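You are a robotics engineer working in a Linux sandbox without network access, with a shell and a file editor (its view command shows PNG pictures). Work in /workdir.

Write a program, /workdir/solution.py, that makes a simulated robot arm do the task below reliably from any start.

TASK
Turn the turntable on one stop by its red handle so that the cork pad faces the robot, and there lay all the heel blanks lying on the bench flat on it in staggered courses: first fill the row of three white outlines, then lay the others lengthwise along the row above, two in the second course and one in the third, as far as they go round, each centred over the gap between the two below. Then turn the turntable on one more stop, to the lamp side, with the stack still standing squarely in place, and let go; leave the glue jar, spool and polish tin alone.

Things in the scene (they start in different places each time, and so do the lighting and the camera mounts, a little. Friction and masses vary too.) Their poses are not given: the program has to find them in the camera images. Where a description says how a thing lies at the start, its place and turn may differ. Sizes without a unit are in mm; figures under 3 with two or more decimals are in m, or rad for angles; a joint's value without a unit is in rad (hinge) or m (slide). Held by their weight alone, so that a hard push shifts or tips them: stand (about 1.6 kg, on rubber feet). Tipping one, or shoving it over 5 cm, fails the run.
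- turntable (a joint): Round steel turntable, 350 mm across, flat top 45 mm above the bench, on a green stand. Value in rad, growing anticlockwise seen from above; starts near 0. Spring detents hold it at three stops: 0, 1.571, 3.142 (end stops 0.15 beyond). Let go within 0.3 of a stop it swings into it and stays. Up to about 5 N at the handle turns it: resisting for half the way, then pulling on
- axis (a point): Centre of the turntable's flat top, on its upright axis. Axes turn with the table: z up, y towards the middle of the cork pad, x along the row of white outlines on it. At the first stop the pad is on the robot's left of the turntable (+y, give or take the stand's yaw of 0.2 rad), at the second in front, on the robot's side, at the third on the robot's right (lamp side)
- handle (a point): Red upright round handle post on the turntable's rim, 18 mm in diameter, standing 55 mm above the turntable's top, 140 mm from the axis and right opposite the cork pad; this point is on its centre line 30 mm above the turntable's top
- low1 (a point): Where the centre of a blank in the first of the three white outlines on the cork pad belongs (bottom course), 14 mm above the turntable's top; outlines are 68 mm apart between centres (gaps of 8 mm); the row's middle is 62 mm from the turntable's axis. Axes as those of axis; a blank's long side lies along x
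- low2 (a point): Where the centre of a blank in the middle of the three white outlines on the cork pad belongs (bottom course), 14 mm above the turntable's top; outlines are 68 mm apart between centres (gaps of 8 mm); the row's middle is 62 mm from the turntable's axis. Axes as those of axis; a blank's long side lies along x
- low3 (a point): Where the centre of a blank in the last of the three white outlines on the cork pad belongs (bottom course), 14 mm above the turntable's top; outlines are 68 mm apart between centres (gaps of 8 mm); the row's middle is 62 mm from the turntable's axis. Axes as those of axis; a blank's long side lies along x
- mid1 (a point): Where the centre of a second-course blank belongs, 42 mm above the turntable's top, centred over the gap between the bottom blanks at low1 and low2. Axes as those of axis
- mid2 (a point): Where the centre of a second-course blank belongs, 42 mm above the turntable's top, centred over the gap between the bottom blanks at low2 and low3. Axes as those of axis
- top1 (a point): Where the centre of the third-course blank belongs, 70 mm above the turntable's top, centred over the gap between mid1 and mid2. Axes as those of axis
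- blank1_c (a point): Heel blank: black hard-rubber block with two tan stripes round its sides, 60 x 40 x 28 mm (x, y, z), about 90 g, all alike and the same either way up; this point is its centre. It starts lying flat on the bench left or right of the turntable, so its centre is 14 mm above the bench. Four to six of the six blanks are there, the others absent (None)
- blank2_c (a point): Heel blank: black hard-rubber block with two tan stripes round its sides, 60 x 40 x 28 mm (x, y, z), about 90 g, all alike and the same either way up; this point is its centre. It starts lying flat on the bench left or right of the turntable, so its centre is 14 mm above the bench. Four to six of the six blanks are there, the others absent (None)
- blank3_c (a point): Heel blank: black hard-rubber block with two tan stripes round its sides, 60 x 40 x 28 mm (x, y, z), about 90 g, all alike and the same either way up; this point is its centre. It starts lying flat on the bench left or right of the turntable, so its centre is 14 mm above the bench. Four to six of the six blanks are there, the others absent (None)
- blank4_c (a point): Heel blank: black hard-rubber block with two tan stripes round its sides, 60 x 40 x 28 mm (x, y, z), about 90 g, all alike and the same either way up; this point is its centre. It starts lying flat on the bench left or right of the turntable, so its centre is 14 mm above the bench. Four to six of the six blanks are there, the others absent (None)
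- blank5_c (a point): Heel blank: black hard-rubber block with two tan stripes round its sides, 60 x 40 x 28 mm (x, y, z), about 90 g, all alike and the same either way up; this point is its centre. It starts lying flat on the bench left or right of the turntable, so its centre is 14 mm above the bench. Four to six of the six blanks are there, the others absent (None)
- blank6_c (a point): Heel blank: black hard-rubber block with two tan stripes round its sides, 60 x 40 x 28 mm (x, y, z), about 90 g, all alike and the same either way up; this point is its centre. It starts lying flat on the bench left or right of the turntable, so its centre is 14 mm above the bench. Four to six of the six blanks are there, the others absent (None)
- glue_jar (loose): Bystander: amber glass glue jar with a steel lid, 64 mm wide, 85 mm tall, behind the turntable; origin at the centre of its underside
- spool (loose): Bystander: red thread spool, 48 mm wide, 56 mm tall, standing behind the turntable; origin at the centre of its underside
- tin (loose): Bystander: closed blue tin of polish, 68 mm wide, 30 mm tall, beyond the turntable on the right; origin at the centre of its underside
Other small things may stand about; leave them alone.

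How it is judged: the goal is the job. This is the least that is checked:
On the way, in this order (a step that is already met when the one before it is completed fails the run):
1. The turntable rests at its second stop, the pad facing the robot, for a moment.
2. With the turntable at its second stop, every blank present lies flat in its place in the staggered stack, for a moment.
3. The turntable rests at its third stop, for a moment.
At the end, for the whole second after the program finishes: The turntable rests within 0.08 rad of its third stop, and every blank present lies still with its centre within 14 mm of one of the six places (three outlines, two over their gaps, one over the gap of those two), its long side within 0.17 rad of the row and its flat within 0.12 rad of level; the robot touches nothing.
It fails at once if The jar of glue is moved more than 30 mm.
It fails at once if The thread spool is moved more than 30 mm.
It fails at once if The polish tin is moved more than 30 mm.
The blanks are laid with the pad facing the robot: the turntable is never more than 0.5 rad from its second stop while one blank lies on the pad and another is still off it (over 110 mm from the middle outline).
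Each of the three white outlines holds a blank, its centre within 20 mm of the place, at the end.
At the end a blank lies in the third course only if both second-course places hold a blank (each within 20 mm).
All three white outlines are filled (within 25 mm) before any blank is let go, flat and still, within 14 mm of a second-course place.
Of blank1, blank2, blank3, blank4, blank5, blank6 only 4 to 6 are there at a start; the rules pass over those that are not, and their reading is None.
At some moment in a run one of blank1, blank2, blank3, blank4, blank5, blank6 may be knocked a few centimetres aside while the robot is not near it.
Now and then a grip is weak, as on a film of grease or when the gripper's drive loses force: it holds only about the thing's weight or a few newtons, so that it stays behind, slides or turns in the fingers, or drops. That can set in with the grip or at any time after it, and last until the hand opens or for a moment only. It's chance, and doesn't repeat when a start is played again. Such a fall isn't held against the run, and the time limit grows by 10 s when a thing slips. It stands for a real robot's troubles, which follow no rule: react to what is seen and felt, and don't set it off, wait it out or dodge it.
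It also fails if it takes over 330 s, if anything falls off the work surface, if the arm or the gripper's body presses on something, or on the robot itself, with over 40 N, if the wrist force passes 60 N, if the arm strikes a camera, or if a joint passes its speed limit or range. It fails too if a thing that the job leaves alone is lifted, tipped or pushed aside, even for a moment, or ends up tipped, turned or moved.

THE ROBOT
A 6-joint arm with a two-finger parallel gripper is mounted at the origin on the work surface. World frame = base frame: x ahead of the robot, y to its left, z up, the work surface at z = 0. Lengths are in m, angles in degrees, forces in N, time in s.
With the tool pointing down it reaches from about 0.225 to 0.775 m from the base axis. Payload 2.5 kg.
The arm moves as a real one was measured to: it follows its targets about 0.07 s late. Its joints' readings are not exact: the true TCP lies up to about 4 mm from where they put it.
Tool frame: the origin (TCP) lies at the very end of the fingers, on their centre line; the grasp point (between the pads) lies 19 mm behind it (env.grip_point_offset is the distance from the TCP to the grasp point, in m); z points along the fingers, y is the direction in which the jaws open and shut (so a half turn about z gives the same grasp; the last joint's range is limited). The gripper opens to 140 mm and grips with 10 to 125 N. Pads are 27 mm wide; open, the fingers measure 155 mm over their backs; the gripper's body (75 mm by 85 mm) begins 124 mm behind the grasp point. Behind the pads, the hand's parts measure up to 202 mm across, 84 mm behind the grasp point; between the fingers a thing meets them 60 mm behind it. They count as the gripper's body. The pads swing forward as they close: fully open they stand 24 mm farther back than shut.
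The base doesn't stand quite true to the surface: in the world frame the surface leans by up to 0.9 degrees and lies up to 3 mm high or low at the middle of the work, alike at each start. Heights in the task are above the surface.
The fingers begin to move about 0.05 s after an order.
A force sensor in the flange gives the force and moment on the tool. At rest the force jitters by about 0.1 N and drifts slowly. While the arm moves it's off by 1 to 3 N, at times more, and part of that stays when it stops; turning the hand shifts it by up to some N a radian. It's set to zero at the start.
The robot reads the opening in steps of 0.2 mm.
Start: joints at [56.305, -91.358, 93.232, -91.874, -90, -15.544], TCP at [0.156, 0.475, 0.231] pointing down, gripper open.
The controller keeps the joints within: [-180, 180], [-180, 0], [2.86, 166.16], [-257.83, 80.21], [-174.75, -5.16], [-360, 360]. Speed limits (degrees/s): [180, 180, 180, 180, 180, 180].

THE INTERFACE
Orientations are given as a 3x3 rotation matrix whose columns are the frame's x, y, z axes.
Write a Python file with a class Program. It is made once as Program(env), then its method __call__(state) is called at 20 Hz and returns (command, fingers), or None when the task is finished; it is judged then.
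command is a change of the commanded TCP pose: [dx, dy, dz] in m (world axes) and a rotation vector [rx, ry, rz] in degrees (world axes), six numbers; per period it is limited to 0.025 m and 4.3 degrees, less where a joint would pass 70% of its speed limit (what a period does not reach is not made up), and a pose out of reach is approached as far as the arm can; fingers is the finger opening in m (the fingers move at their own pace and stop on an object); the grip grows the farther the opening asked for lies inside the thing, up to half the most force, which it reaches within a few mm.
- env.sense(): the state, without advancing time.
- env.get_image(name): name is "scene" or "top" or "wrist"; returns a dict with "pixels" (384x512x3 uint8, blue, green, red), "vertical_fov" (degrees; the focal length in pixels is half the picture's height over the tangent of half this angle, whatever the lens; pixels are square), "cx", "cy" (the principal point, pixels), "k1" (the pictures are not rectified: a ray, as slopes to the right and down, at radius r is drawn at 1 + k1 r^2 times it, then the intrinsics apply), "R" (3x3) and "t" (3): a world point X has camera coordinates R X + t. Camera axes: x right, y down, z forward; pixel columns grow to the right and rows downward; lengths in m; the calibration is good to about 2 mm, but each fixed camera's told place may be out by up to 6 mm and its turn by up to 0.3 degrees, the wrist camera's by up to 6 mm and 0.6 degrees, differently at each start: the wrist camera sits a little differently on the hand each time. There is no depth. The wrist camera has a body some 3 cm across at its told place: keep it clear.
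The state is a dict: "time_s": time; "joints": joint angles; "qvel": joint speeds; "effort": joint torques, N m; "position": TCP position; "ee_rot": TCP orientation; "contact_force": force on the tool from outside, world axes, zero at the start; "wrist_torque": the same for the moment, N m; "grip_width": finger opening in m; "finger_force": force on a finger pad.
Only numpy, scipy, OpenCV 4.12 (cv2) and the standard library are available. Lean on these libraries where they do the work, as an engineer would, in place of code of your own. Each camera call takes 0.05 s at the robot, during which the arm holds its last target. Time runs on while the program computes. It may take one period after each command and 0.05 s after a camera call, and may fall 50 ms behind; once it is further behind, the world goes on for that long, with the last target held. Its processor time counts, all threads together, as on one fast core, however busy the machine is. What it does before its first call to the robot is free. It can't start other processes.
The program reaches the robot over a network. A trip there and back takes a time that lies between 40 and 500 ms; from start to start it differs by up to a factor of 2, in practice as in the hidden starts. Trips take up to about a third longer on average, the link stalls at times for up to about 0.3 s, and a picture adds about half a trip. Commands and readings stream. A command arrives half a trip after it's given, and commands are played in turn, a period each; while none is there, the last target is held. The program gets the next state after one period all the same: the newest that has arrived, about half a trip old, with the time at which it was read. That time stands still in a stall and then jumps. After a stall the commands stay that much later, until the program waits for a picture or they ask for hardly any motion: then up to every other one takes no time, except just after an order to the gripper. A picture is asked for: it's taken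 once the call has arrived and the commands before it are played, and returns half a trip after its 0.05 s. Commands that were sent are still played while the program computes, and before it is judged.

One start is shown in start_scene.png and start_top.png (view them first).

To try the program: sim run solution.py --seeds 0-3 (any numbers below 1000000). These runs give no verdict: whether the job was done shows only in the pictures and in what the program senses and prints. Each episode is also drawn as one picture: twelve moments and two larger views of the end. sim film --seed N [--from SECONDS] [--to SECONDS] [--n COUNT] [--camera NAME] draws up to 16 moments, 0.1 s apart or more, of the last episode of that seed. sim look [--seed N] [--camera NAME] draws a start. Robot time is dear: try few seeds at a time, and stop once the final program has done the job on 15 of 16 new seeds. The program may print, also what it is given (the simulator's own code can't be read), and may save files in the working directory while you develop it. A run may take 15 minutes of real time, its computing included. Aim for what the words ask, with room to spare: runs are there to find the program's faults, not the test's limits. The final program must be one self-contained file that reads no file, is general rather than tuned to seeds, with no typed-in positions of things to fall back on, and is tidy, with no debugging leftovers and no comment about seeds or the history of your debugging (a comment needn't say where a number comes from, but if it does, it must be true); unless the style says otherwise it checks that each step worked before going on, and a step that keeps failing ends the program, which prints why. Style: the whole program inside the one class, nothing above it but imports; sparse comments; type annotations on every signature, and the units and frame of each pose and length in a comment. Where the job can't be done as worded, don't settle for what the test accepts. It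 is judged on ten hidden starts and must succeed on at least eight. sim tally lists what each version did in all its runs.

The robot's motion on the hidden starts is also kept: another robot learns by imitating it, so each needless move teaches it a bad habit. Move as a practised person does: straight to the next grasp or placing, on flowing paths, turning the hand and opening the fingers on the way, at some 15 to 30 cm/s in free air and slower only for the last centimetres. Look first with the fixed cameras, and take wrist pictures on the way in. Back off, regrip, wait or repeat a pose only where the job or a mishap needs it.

View /workdir/start_scene.png

View /workdir/start_top.png

```bash
cd /workdir; ls -la; sim --help; sim run --help; sim look --help; sim film --help; nproc; python3 -c "import sys,numpy,scipy,cv2;print(sys.version,numpy.__version__,scipy.__version__,cv2.__version__)"
```

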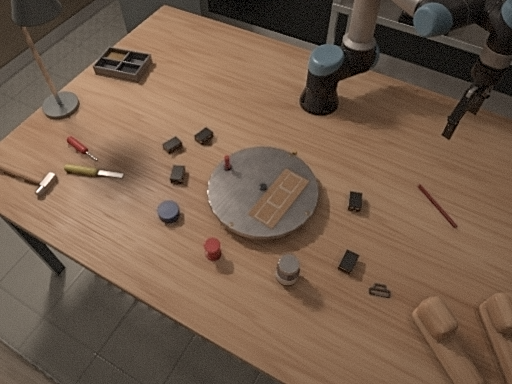

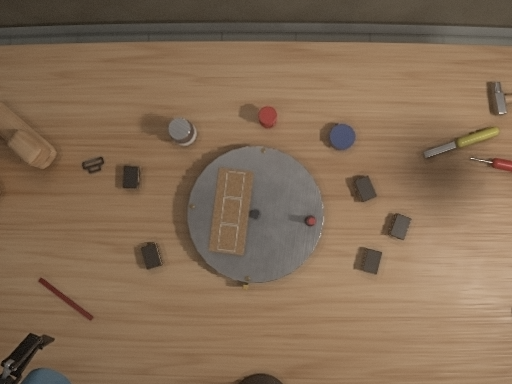

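```text
total 536
drwxr-xr-x  3 agent agent   4096 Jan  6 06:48 .
drwxr-xr-x 23 root  root    4096 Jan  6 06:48 ..
drwxr-xr-x  2 agent agent   4096 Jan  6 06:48 pics
-rw-r--r--  1 agent agent 305826 Jan  1  1970 start_scene.png
-rw-r--r--  1 agent agent 228265 Jan  1  1970 start_top.png
usage: sim [-h] {run,look,film,tally} ...

positional arguments:
  {run,look,film,tally}

options:
  -h, --help            show this help message and exit
usage: sim run [-h] [--seeds SEEDS] [--film] program

positional arguments:
  program

options:
  -h, --help     show this help message and exit
  --seeds SEEDS
  --film
usage: sim look [-h] [--seed SEED] [--camera CAMERA]

options:
  -h, --help       show this help message and exit
  --seed SEED
  --camera CAMERA
usage: sim film [-h] [--seed SEED] [--from START] [--to STOP] [--n N]
                [--camera CAMERA]

options:
  -h, --help       show this help message and exit
  --seed SEED
  --from START
  --to STOP
  --n N
  --camera CAMERA
4
3.13.15 (main, Aug  5 2026, 12:25:43) [GCC 15.3.0] 2.3.5 1.16.1 4.12.0
```

```bash
cd /workdir; mkdir -p dev; cat > dev/cap.py <<'E'
import numpy as np, cv2, pickle, time
class Program:
    def __init__(s, env):
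        s.env=env; s.n=0
        print([a for a in dir(env) if not a.startswith('_')], env.grip_point_offset)
    def __call__(s, st):
        d={'st':st}
        for c in ('top','scene','wrist'):
            d[c]=s.env.get_image(c)
            print(c,{k:v for k,v in d[c].items() if k!='pixels'}, s.env.sense()['time_s'])
        print(st)
        import os
        i=0
        while os.path.exists(f'/workdir/dev/s{i}.pkl'): i+=1
        pickle.dump(d,open(f'/workdir/dev/s{i}.pkl','wb'))
        return None
E
time sim run dev/cap.py --seeds 0-1; ls dev pics; sim look --seed 2 --camera top; sim tally
```

```text
seed 0: ran (1.67 s)
  peaks (forces smoothed over 0.04 s; joint_speed as a share of its limit): {'wrist_N': 0.02, 'joint_speed': 0.0}
  printed:
    ['MotionError', 'get_image', 'grip_point_offset', 'sense'] 0.0188
    top {'vertical_fov': 44.82529711265204, 'cx': 259.82900069633394, 'cy': 186.8847119203242, 'k1': -0.09537334353538676, 'R': array([[-0.00734081, -0.99984357,  0.01609212],
           [-0.99512968,  0.00572235, -0.09840819],
           [ 0.09830071, -0.01673615, -0.99501602]]), 't': array([-0.01181169,  0.5881424 ,  1.17885102])} 0.0917
    scene {'vertical_fov': 49.956834039371955, 'cx': 249.85483589006992, 'cy': 188.94816187959344, 'k1': -0.06676035972223666, 'R': array([[-0.5118704 ,  0.8590504 , -0.00459499],
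           [ 0.70941554,  0.41968093, -0.56621331],
           [-0.48447734, -0.29308759, -0.82424594]]), 't': array([ 0.28816705, -0.35199463,  1.57694189])} 0.2
    wrist {'vertical_fov': 64.53634244871216, 'cx': 254.81884391587954, 'cy': 197.93611871536098, 'k1': 0.025437892595038737, 'R': array([[ 9.50319831e-01, -3.11275001e-01, -3.03532953e-04],
           [-3.03850755e-01, -9.27864495e-01,  2.16199439e-01],
           [-6.75791182e-02, -2.05366386e-01, -9.76349174e-01]]), 't': array([0.01313777, 0.46028502, 0.56745409])} 0.35
    {'time_s': 0.0, 'joints': array([ 56.30410416, -91.35812043,  93.23237997, -91.87378245,
           -90.00021046, -15.54480335]), 'qvel': array([ 0.04381781, -0.01625946, -0.04542984, -0.06474855, -0.02473201,
           -0.0042754 ]), 'effort': array([-1.56713792e-02, -2.21218050e+01, -2.37364594e+01, -2.67539787e+00,
            1.55627114e-02,  5.98039108e-03]), 'position': array([0.15576166, 0.47512381, 0.23119296]), 'ee_rot': array([[ 3.11523911e-01,  9.50238314e-01, -1.56349540e-06],
           [ 9.50238314e-01, -3.11523911e-01, -8.96568074e-06],
           [-9.00659955e-06,  1.30733070e-06, -1.00000000e+00]]), 'contact_force': array([0., 0., 0.]), 'wrist_torque': array([-9.01470852e-05, -1.26839829e-03,  7.67267315e-04]), 'finger_force': 0.0, 'grip_width': 0.140096}
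seed 1: ran (1.69 s)
  peaks (forces smoothed over 0.04 s; joint_speed as a share of its limit): {'wrist_N': 0.02, 'joint_speed': 0.0}
  printed:
    ['MotionError', 'get_image', 'grip_point_offset', 'sense'] 0.0188
    top {'vertical_fov': 44.82529711265204, 'cx': 259.82900069633394, 'cy': 186.8847119203242, 'k1': -0.09537334353538676, 'R': array([[-0.020421  , -0.99971564,  0.01231386],
           [-0.99407271,  0.01898721, -0.10704643],
           [ 0.10678218, -0.01442687, -0.99417777]]), 't': array([0.00889188, 0.5820509 , 1.19739043])} 0.1083
    scene {'vertical_fov': 49.956834039371955, 'cx': 249.85483589006992, 'cy': 188.94816187959344, 'k1': -0.06676035972223666, 'R': array([[-0.4767784 ,  0.87899191, -0.00745527],
           [ 0.72407848,  0.38791403, -0.57029208],
           [-0.49839012, -0.27730115, -0.82140816]]), 't': array([ 0.26585084, -0.36674735,  1.5491673 ])} 0.2333
    wrist {'vertical_fov': 64.53634244871216, 'cx': 254.81884391587954, 'cy': 197.93611871536098, 'k1': 0.025437892595038737, 'R': array([[ 9.50319846e-01, -3.11274955e-01, -3.03415076e-04],
           [-3.03850739e-01, -9.27864515e-01,  2.16199378e-01],
           [-6.75789797e-02, -2.05366367e-01, -9.76349188e-01]]), 't': array([0.01314089, 0.46028494, 0.5674557 ])} 0.3667
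    {'time_s': 0.0, 'joints': array([ 56.30479171, -91.35812043,  93.23169242, -91.87378245,
           -90.00021046, -15.5441158 ]), 'qvel': array([-0.00494105,  0.01811214, -0.03503042, -0.03833773,  0.11094868,
            0.05724709]), 'effort': array([-1.24563672e-02, -2.21412462e+01, -2.37291216e+01, -2.67319614e+00,
            3.19456970e-02,  1.38562912e-02]), 'position': array([0.15575833, 0.47512924, 0.23119886]), 'ee_rot': array([[ 3.11523911e-01,  9.50238314e-01,  5.09391037e-06],
           [ 9.50238314e-01, -3.11523911e-01,  1.01830676e-06],
           [ 2.55450898e-06,  4.52320189e-06, -1.00000000e+00]]), 'contact_force': array([0., 0., 0.]), 'wrist_torque': array([0.01470146, 0.00980041, 0.00553967]), 'finger_force': 0.0, 'grip_width': 0.140096}
2 run
dev:
cap.py
s0.pkl
s1.pkl

pics:
picture: /workdir/pics/look_1.png
version 1, dev/cap.py: 2 runs, on seeds 0-1; peak wrist force 0 N, highest fall 0 mm, largest shift of a thing to be left alone 0 mm
The program as it stands hasn't run.

real	0m4.103s
user	0m0.028s
sys	0m0.004s
```

```bash
cd /workdir; cat > dev/v.py <<'E'
import pickle,cv2,numpy as np
d=pickle.load(open('dev/s0.pkl','rb'))
t=d['top']['pixels']
cv2.imwrite('dev/a.png',cv2.resize(t[60:340,70:450],None,fx=3.5,fy=3.5,interpolation=cv2.INTER_CUBIC))
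cv2.imwrite('dev/b.png',np.hstack([cv2.resize(d[c]['pixels'],None,fx=1.7,fy=1.7,interpolation=cv2.INTER_CUBIC) for c in ('scene','wrist')]))
w=d['wrist'];st=d['st']
C=-w['R'].T@w['t']
print(st['ee_rot'].T@(C-st['position']), st['ee_rot'].T@w['R'].T)
for c in ('top','scene'): print(-d[c]['R'].T@d[c]['t'])
E
python3 dev/v.py; ls pics
```

View /workdir/dev/a.png

View /workdir/dev/b.png

```text
[ 0.07207111 -0.01314525 -0.2233266 ] [[ 2.61966211e-04 -9.76348630e-01 -2.16201952e-01]
 [ 9.99999918e-01  3.22347354e-04 -2.44018184e-04]
 [ 3.07938947e-04 -2.16201870e-01  9.76348635e-01]]
[0.45092253 0.01511243 1.25261592]
[1.16439548 0.33817157 1.06532754]
look_1.png
```

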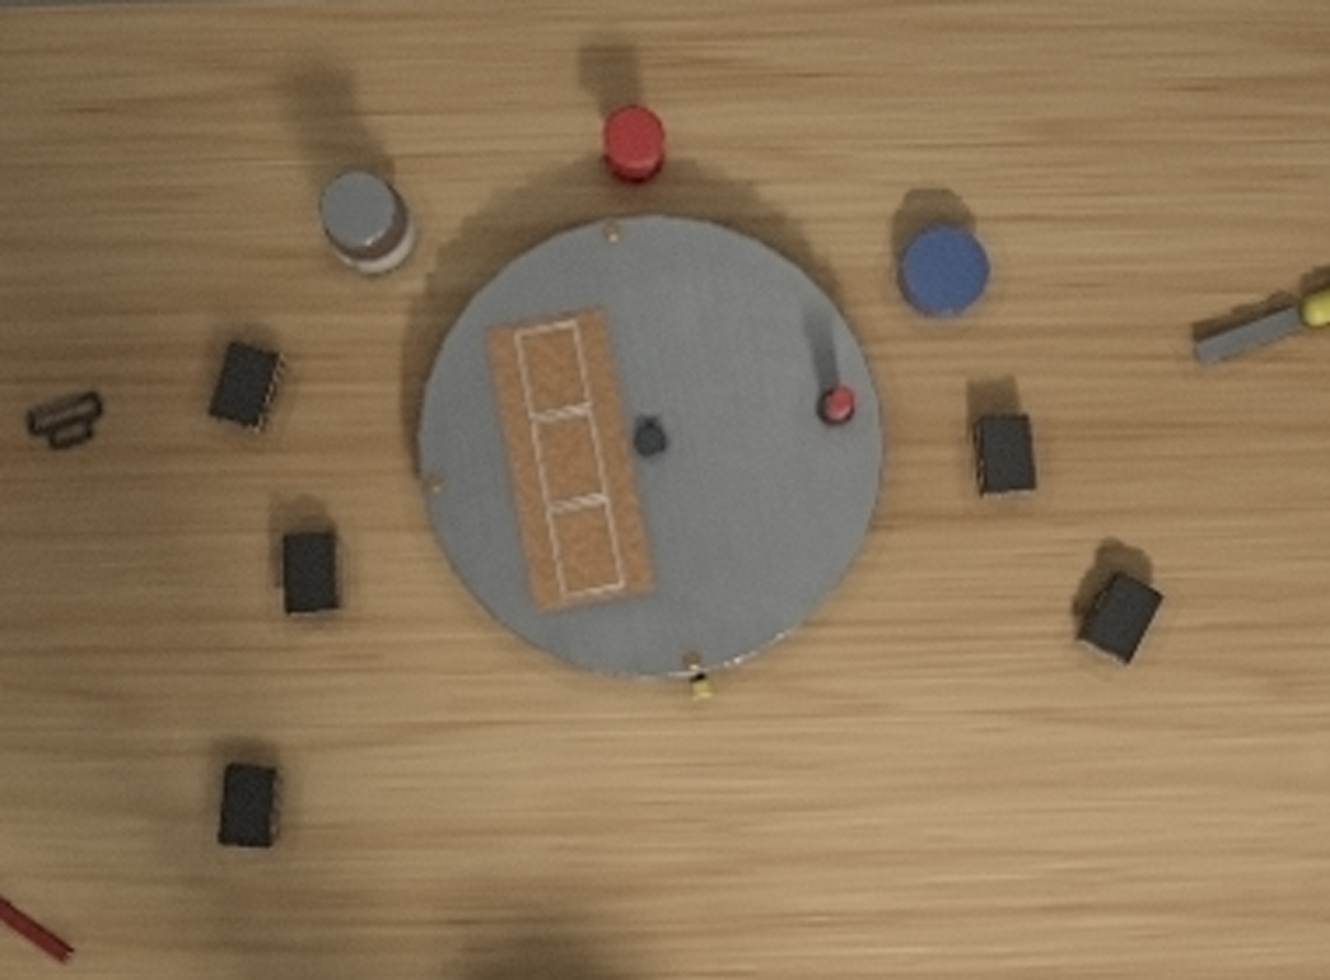

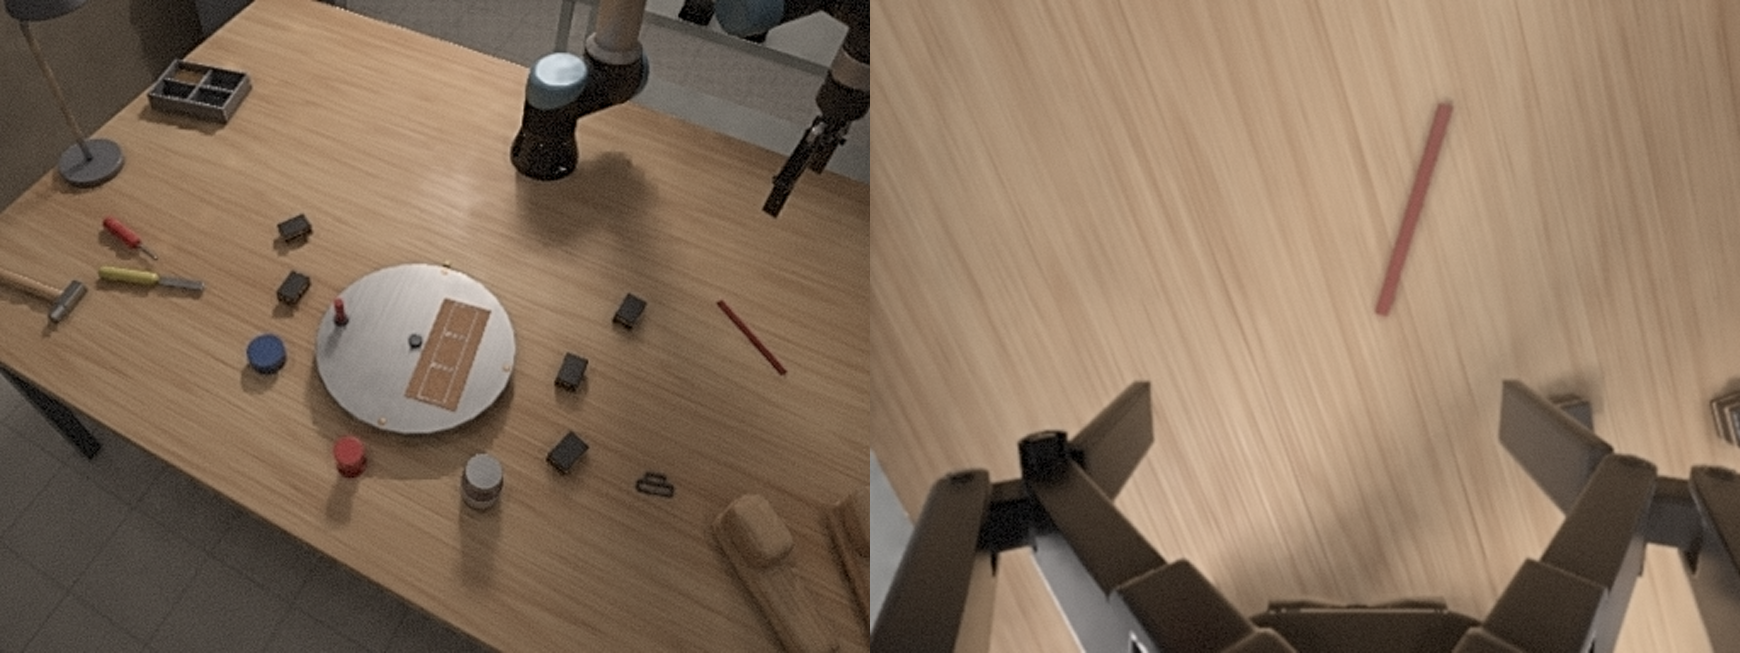

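```bash
cd /workdir; sed -i '/print(/d' dev/cap.py; sim run dev/cap.py --seeds 2-11 | grep seed; cat > dev/v.py <<'E'
import pickle,cv2,numpy as np
D=[pickle.load(open(f'dev/s{i}.pkl','rb')) for i in range(12)]
for c,n in (('top','a'),('scene','b')):
    cv2.imwrite(f'dev/{n}.png',np.vstack([np.hstack([d[c]['pixels'] for d in D[i:i+4]]) for i in (0,4,8)]))
E
python3 dev/v.py
```

View /workdir/dev/a.png

View /workdir/dev/b.png

```text
seed 2: ran (1.87 s)
seed 3: ran (1.65 s)
seed 4: ran (1.69 s)
seed 5: ran (1.94 s)
seed 6: ran (1.7 s)
seed 7: ran (1.67 s)
seed 8: ran (1.77 s)
seed 9: ran (1.71 s)
seed 10: ran (1.75 s)
seed 11: ran (1.73 s)
```

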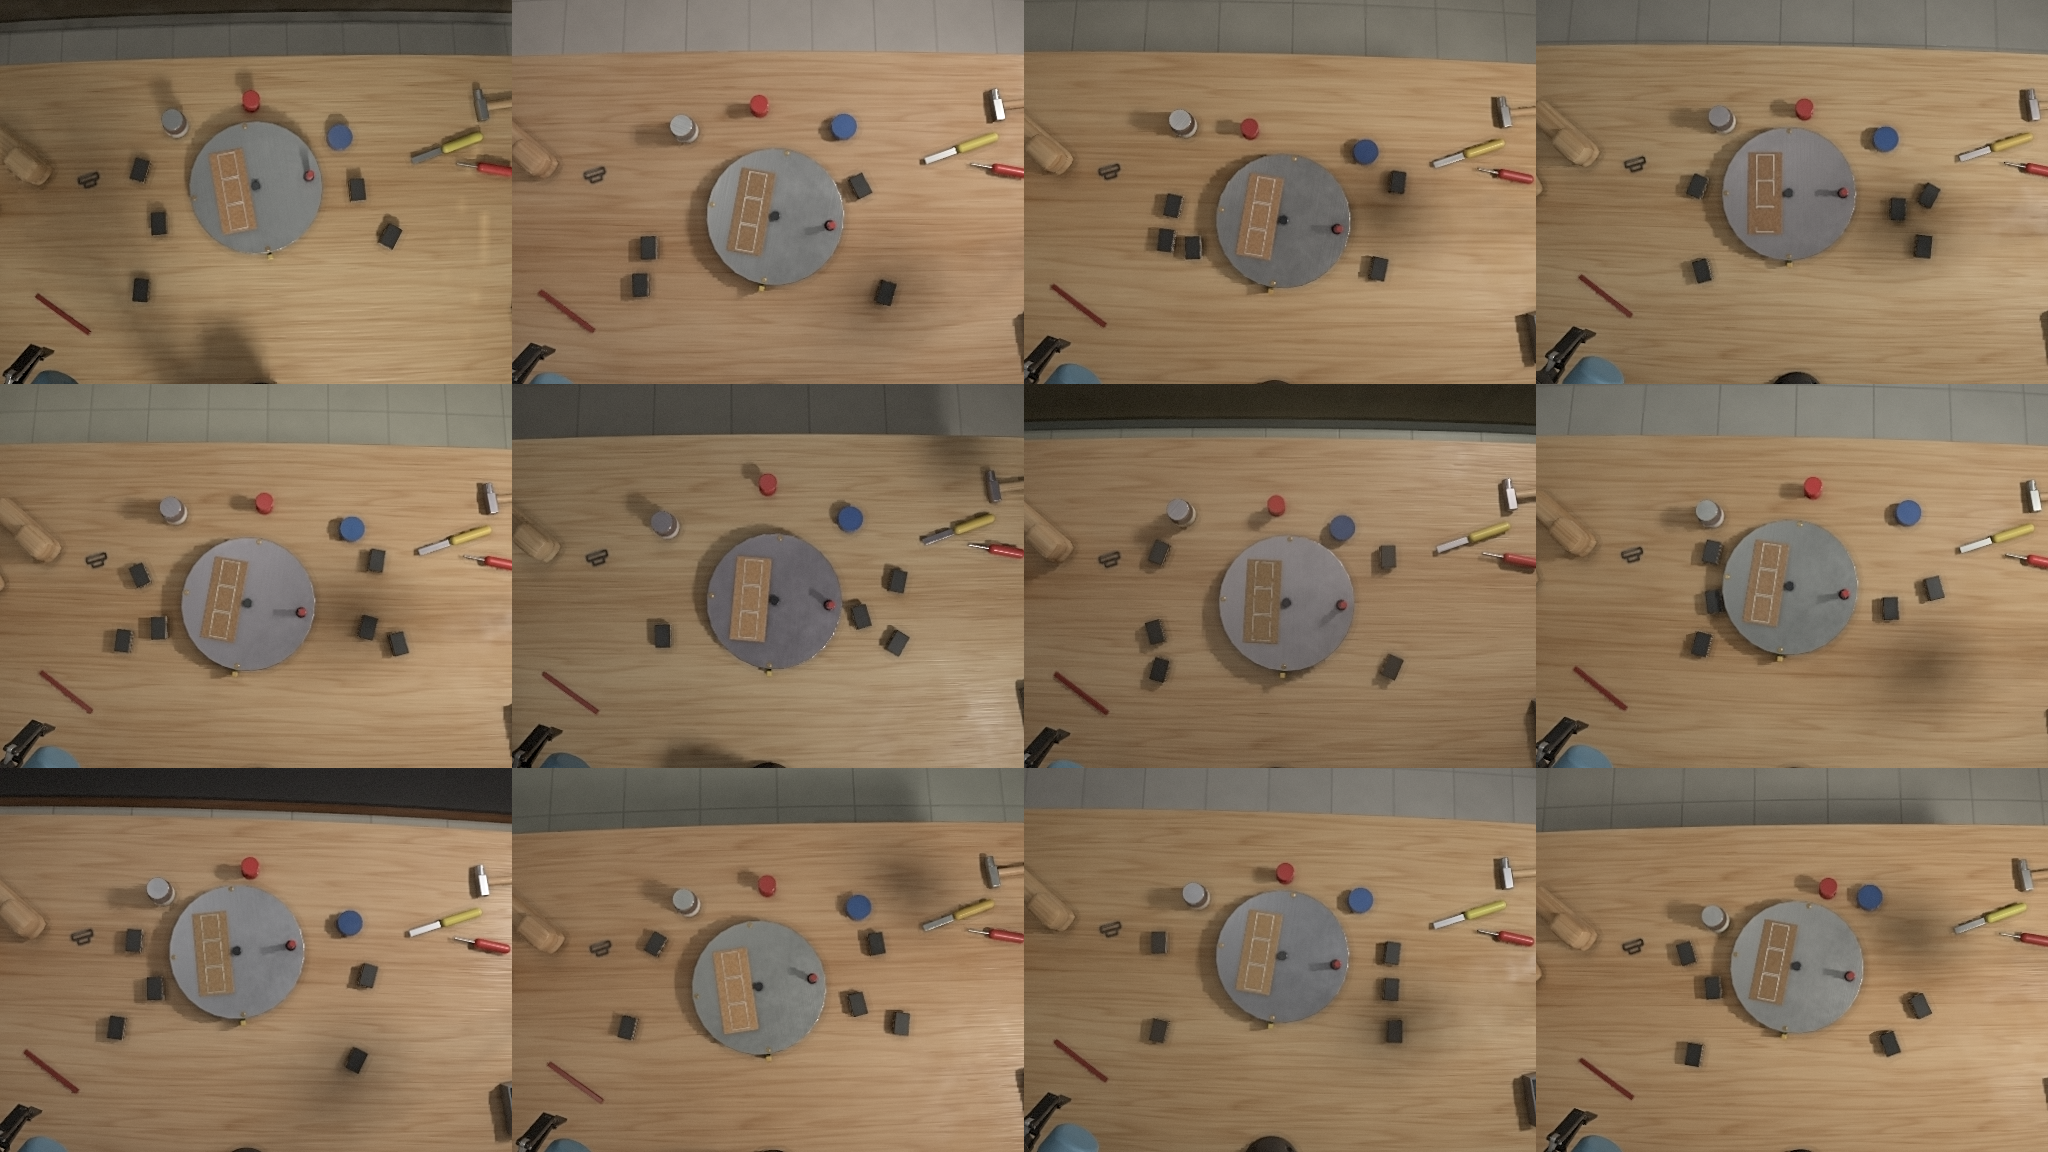

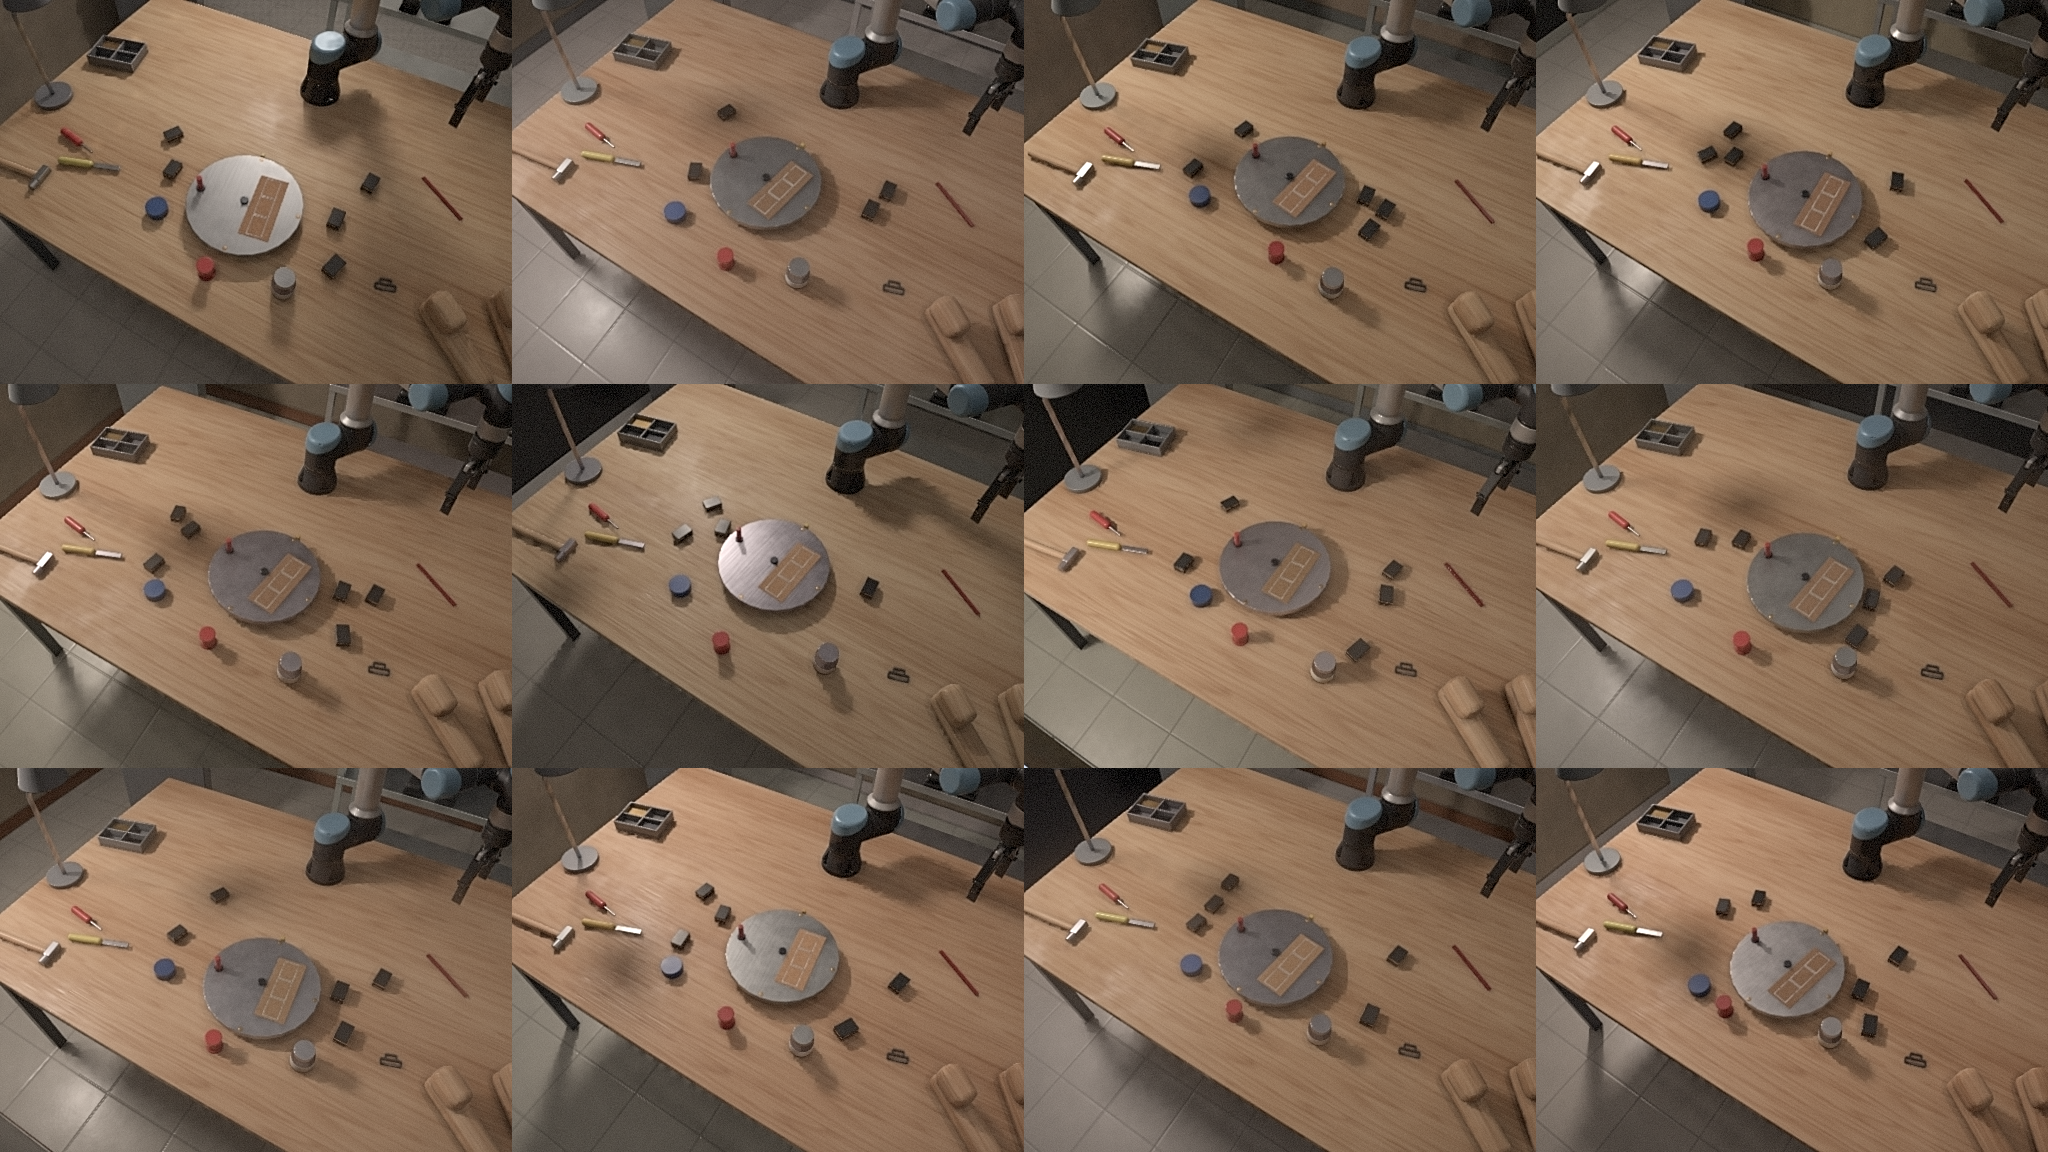

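```bash
cd /workdir; cat > dev/v.py <<'E'
import pickle,cv2,numpy as np
D=[pickle.load(open(f'dev/s{i}.pkl','rb')) for i in range(12)]
z=lambda i,c,x,y:cv2.resize(D[i][c]['pixels'][y:y+150,x:x+150],None,fx=4,fy=4,interpolation=cv2.INTER_CUBIC)
cv2.imwrite('dev/a.png',np.vstack([np.hstack([z(7,'top',130,130),z(2,'top',110,150),z(5,'top',280,150)]),np.hstack([z(7,'scene',240,150),z(2,'scene',260,120),z(5,'scene',140,90)])]))
for i in (0,5,6,7,9):
    t=D[i]['top']['pixels']; print(i,t[300:320,250:270].mean((0,1)),t[300:320,250:270].std((0,1)))
E
python3 dev/v.py
```

View /workdir/dev/a.png

```text
0 [102.3925 139.055  167.15  ] [6.51371198 6.72249768 6.06733055]
5 [103.13   133.1225 155.3175] [4.26181886 4.21930015 3.87191087]
6 [ 82.0575 109.34   133.505 ] [6.95443698 7.85807865 8.22496049]
7 [ 94.345  128.4925 156.805 ] [3.34529147 3.39999173 3.18621641]
9 [ 93.82   127.1925 159.1025] [5.53422081 5.63475321 5.06527331]
```

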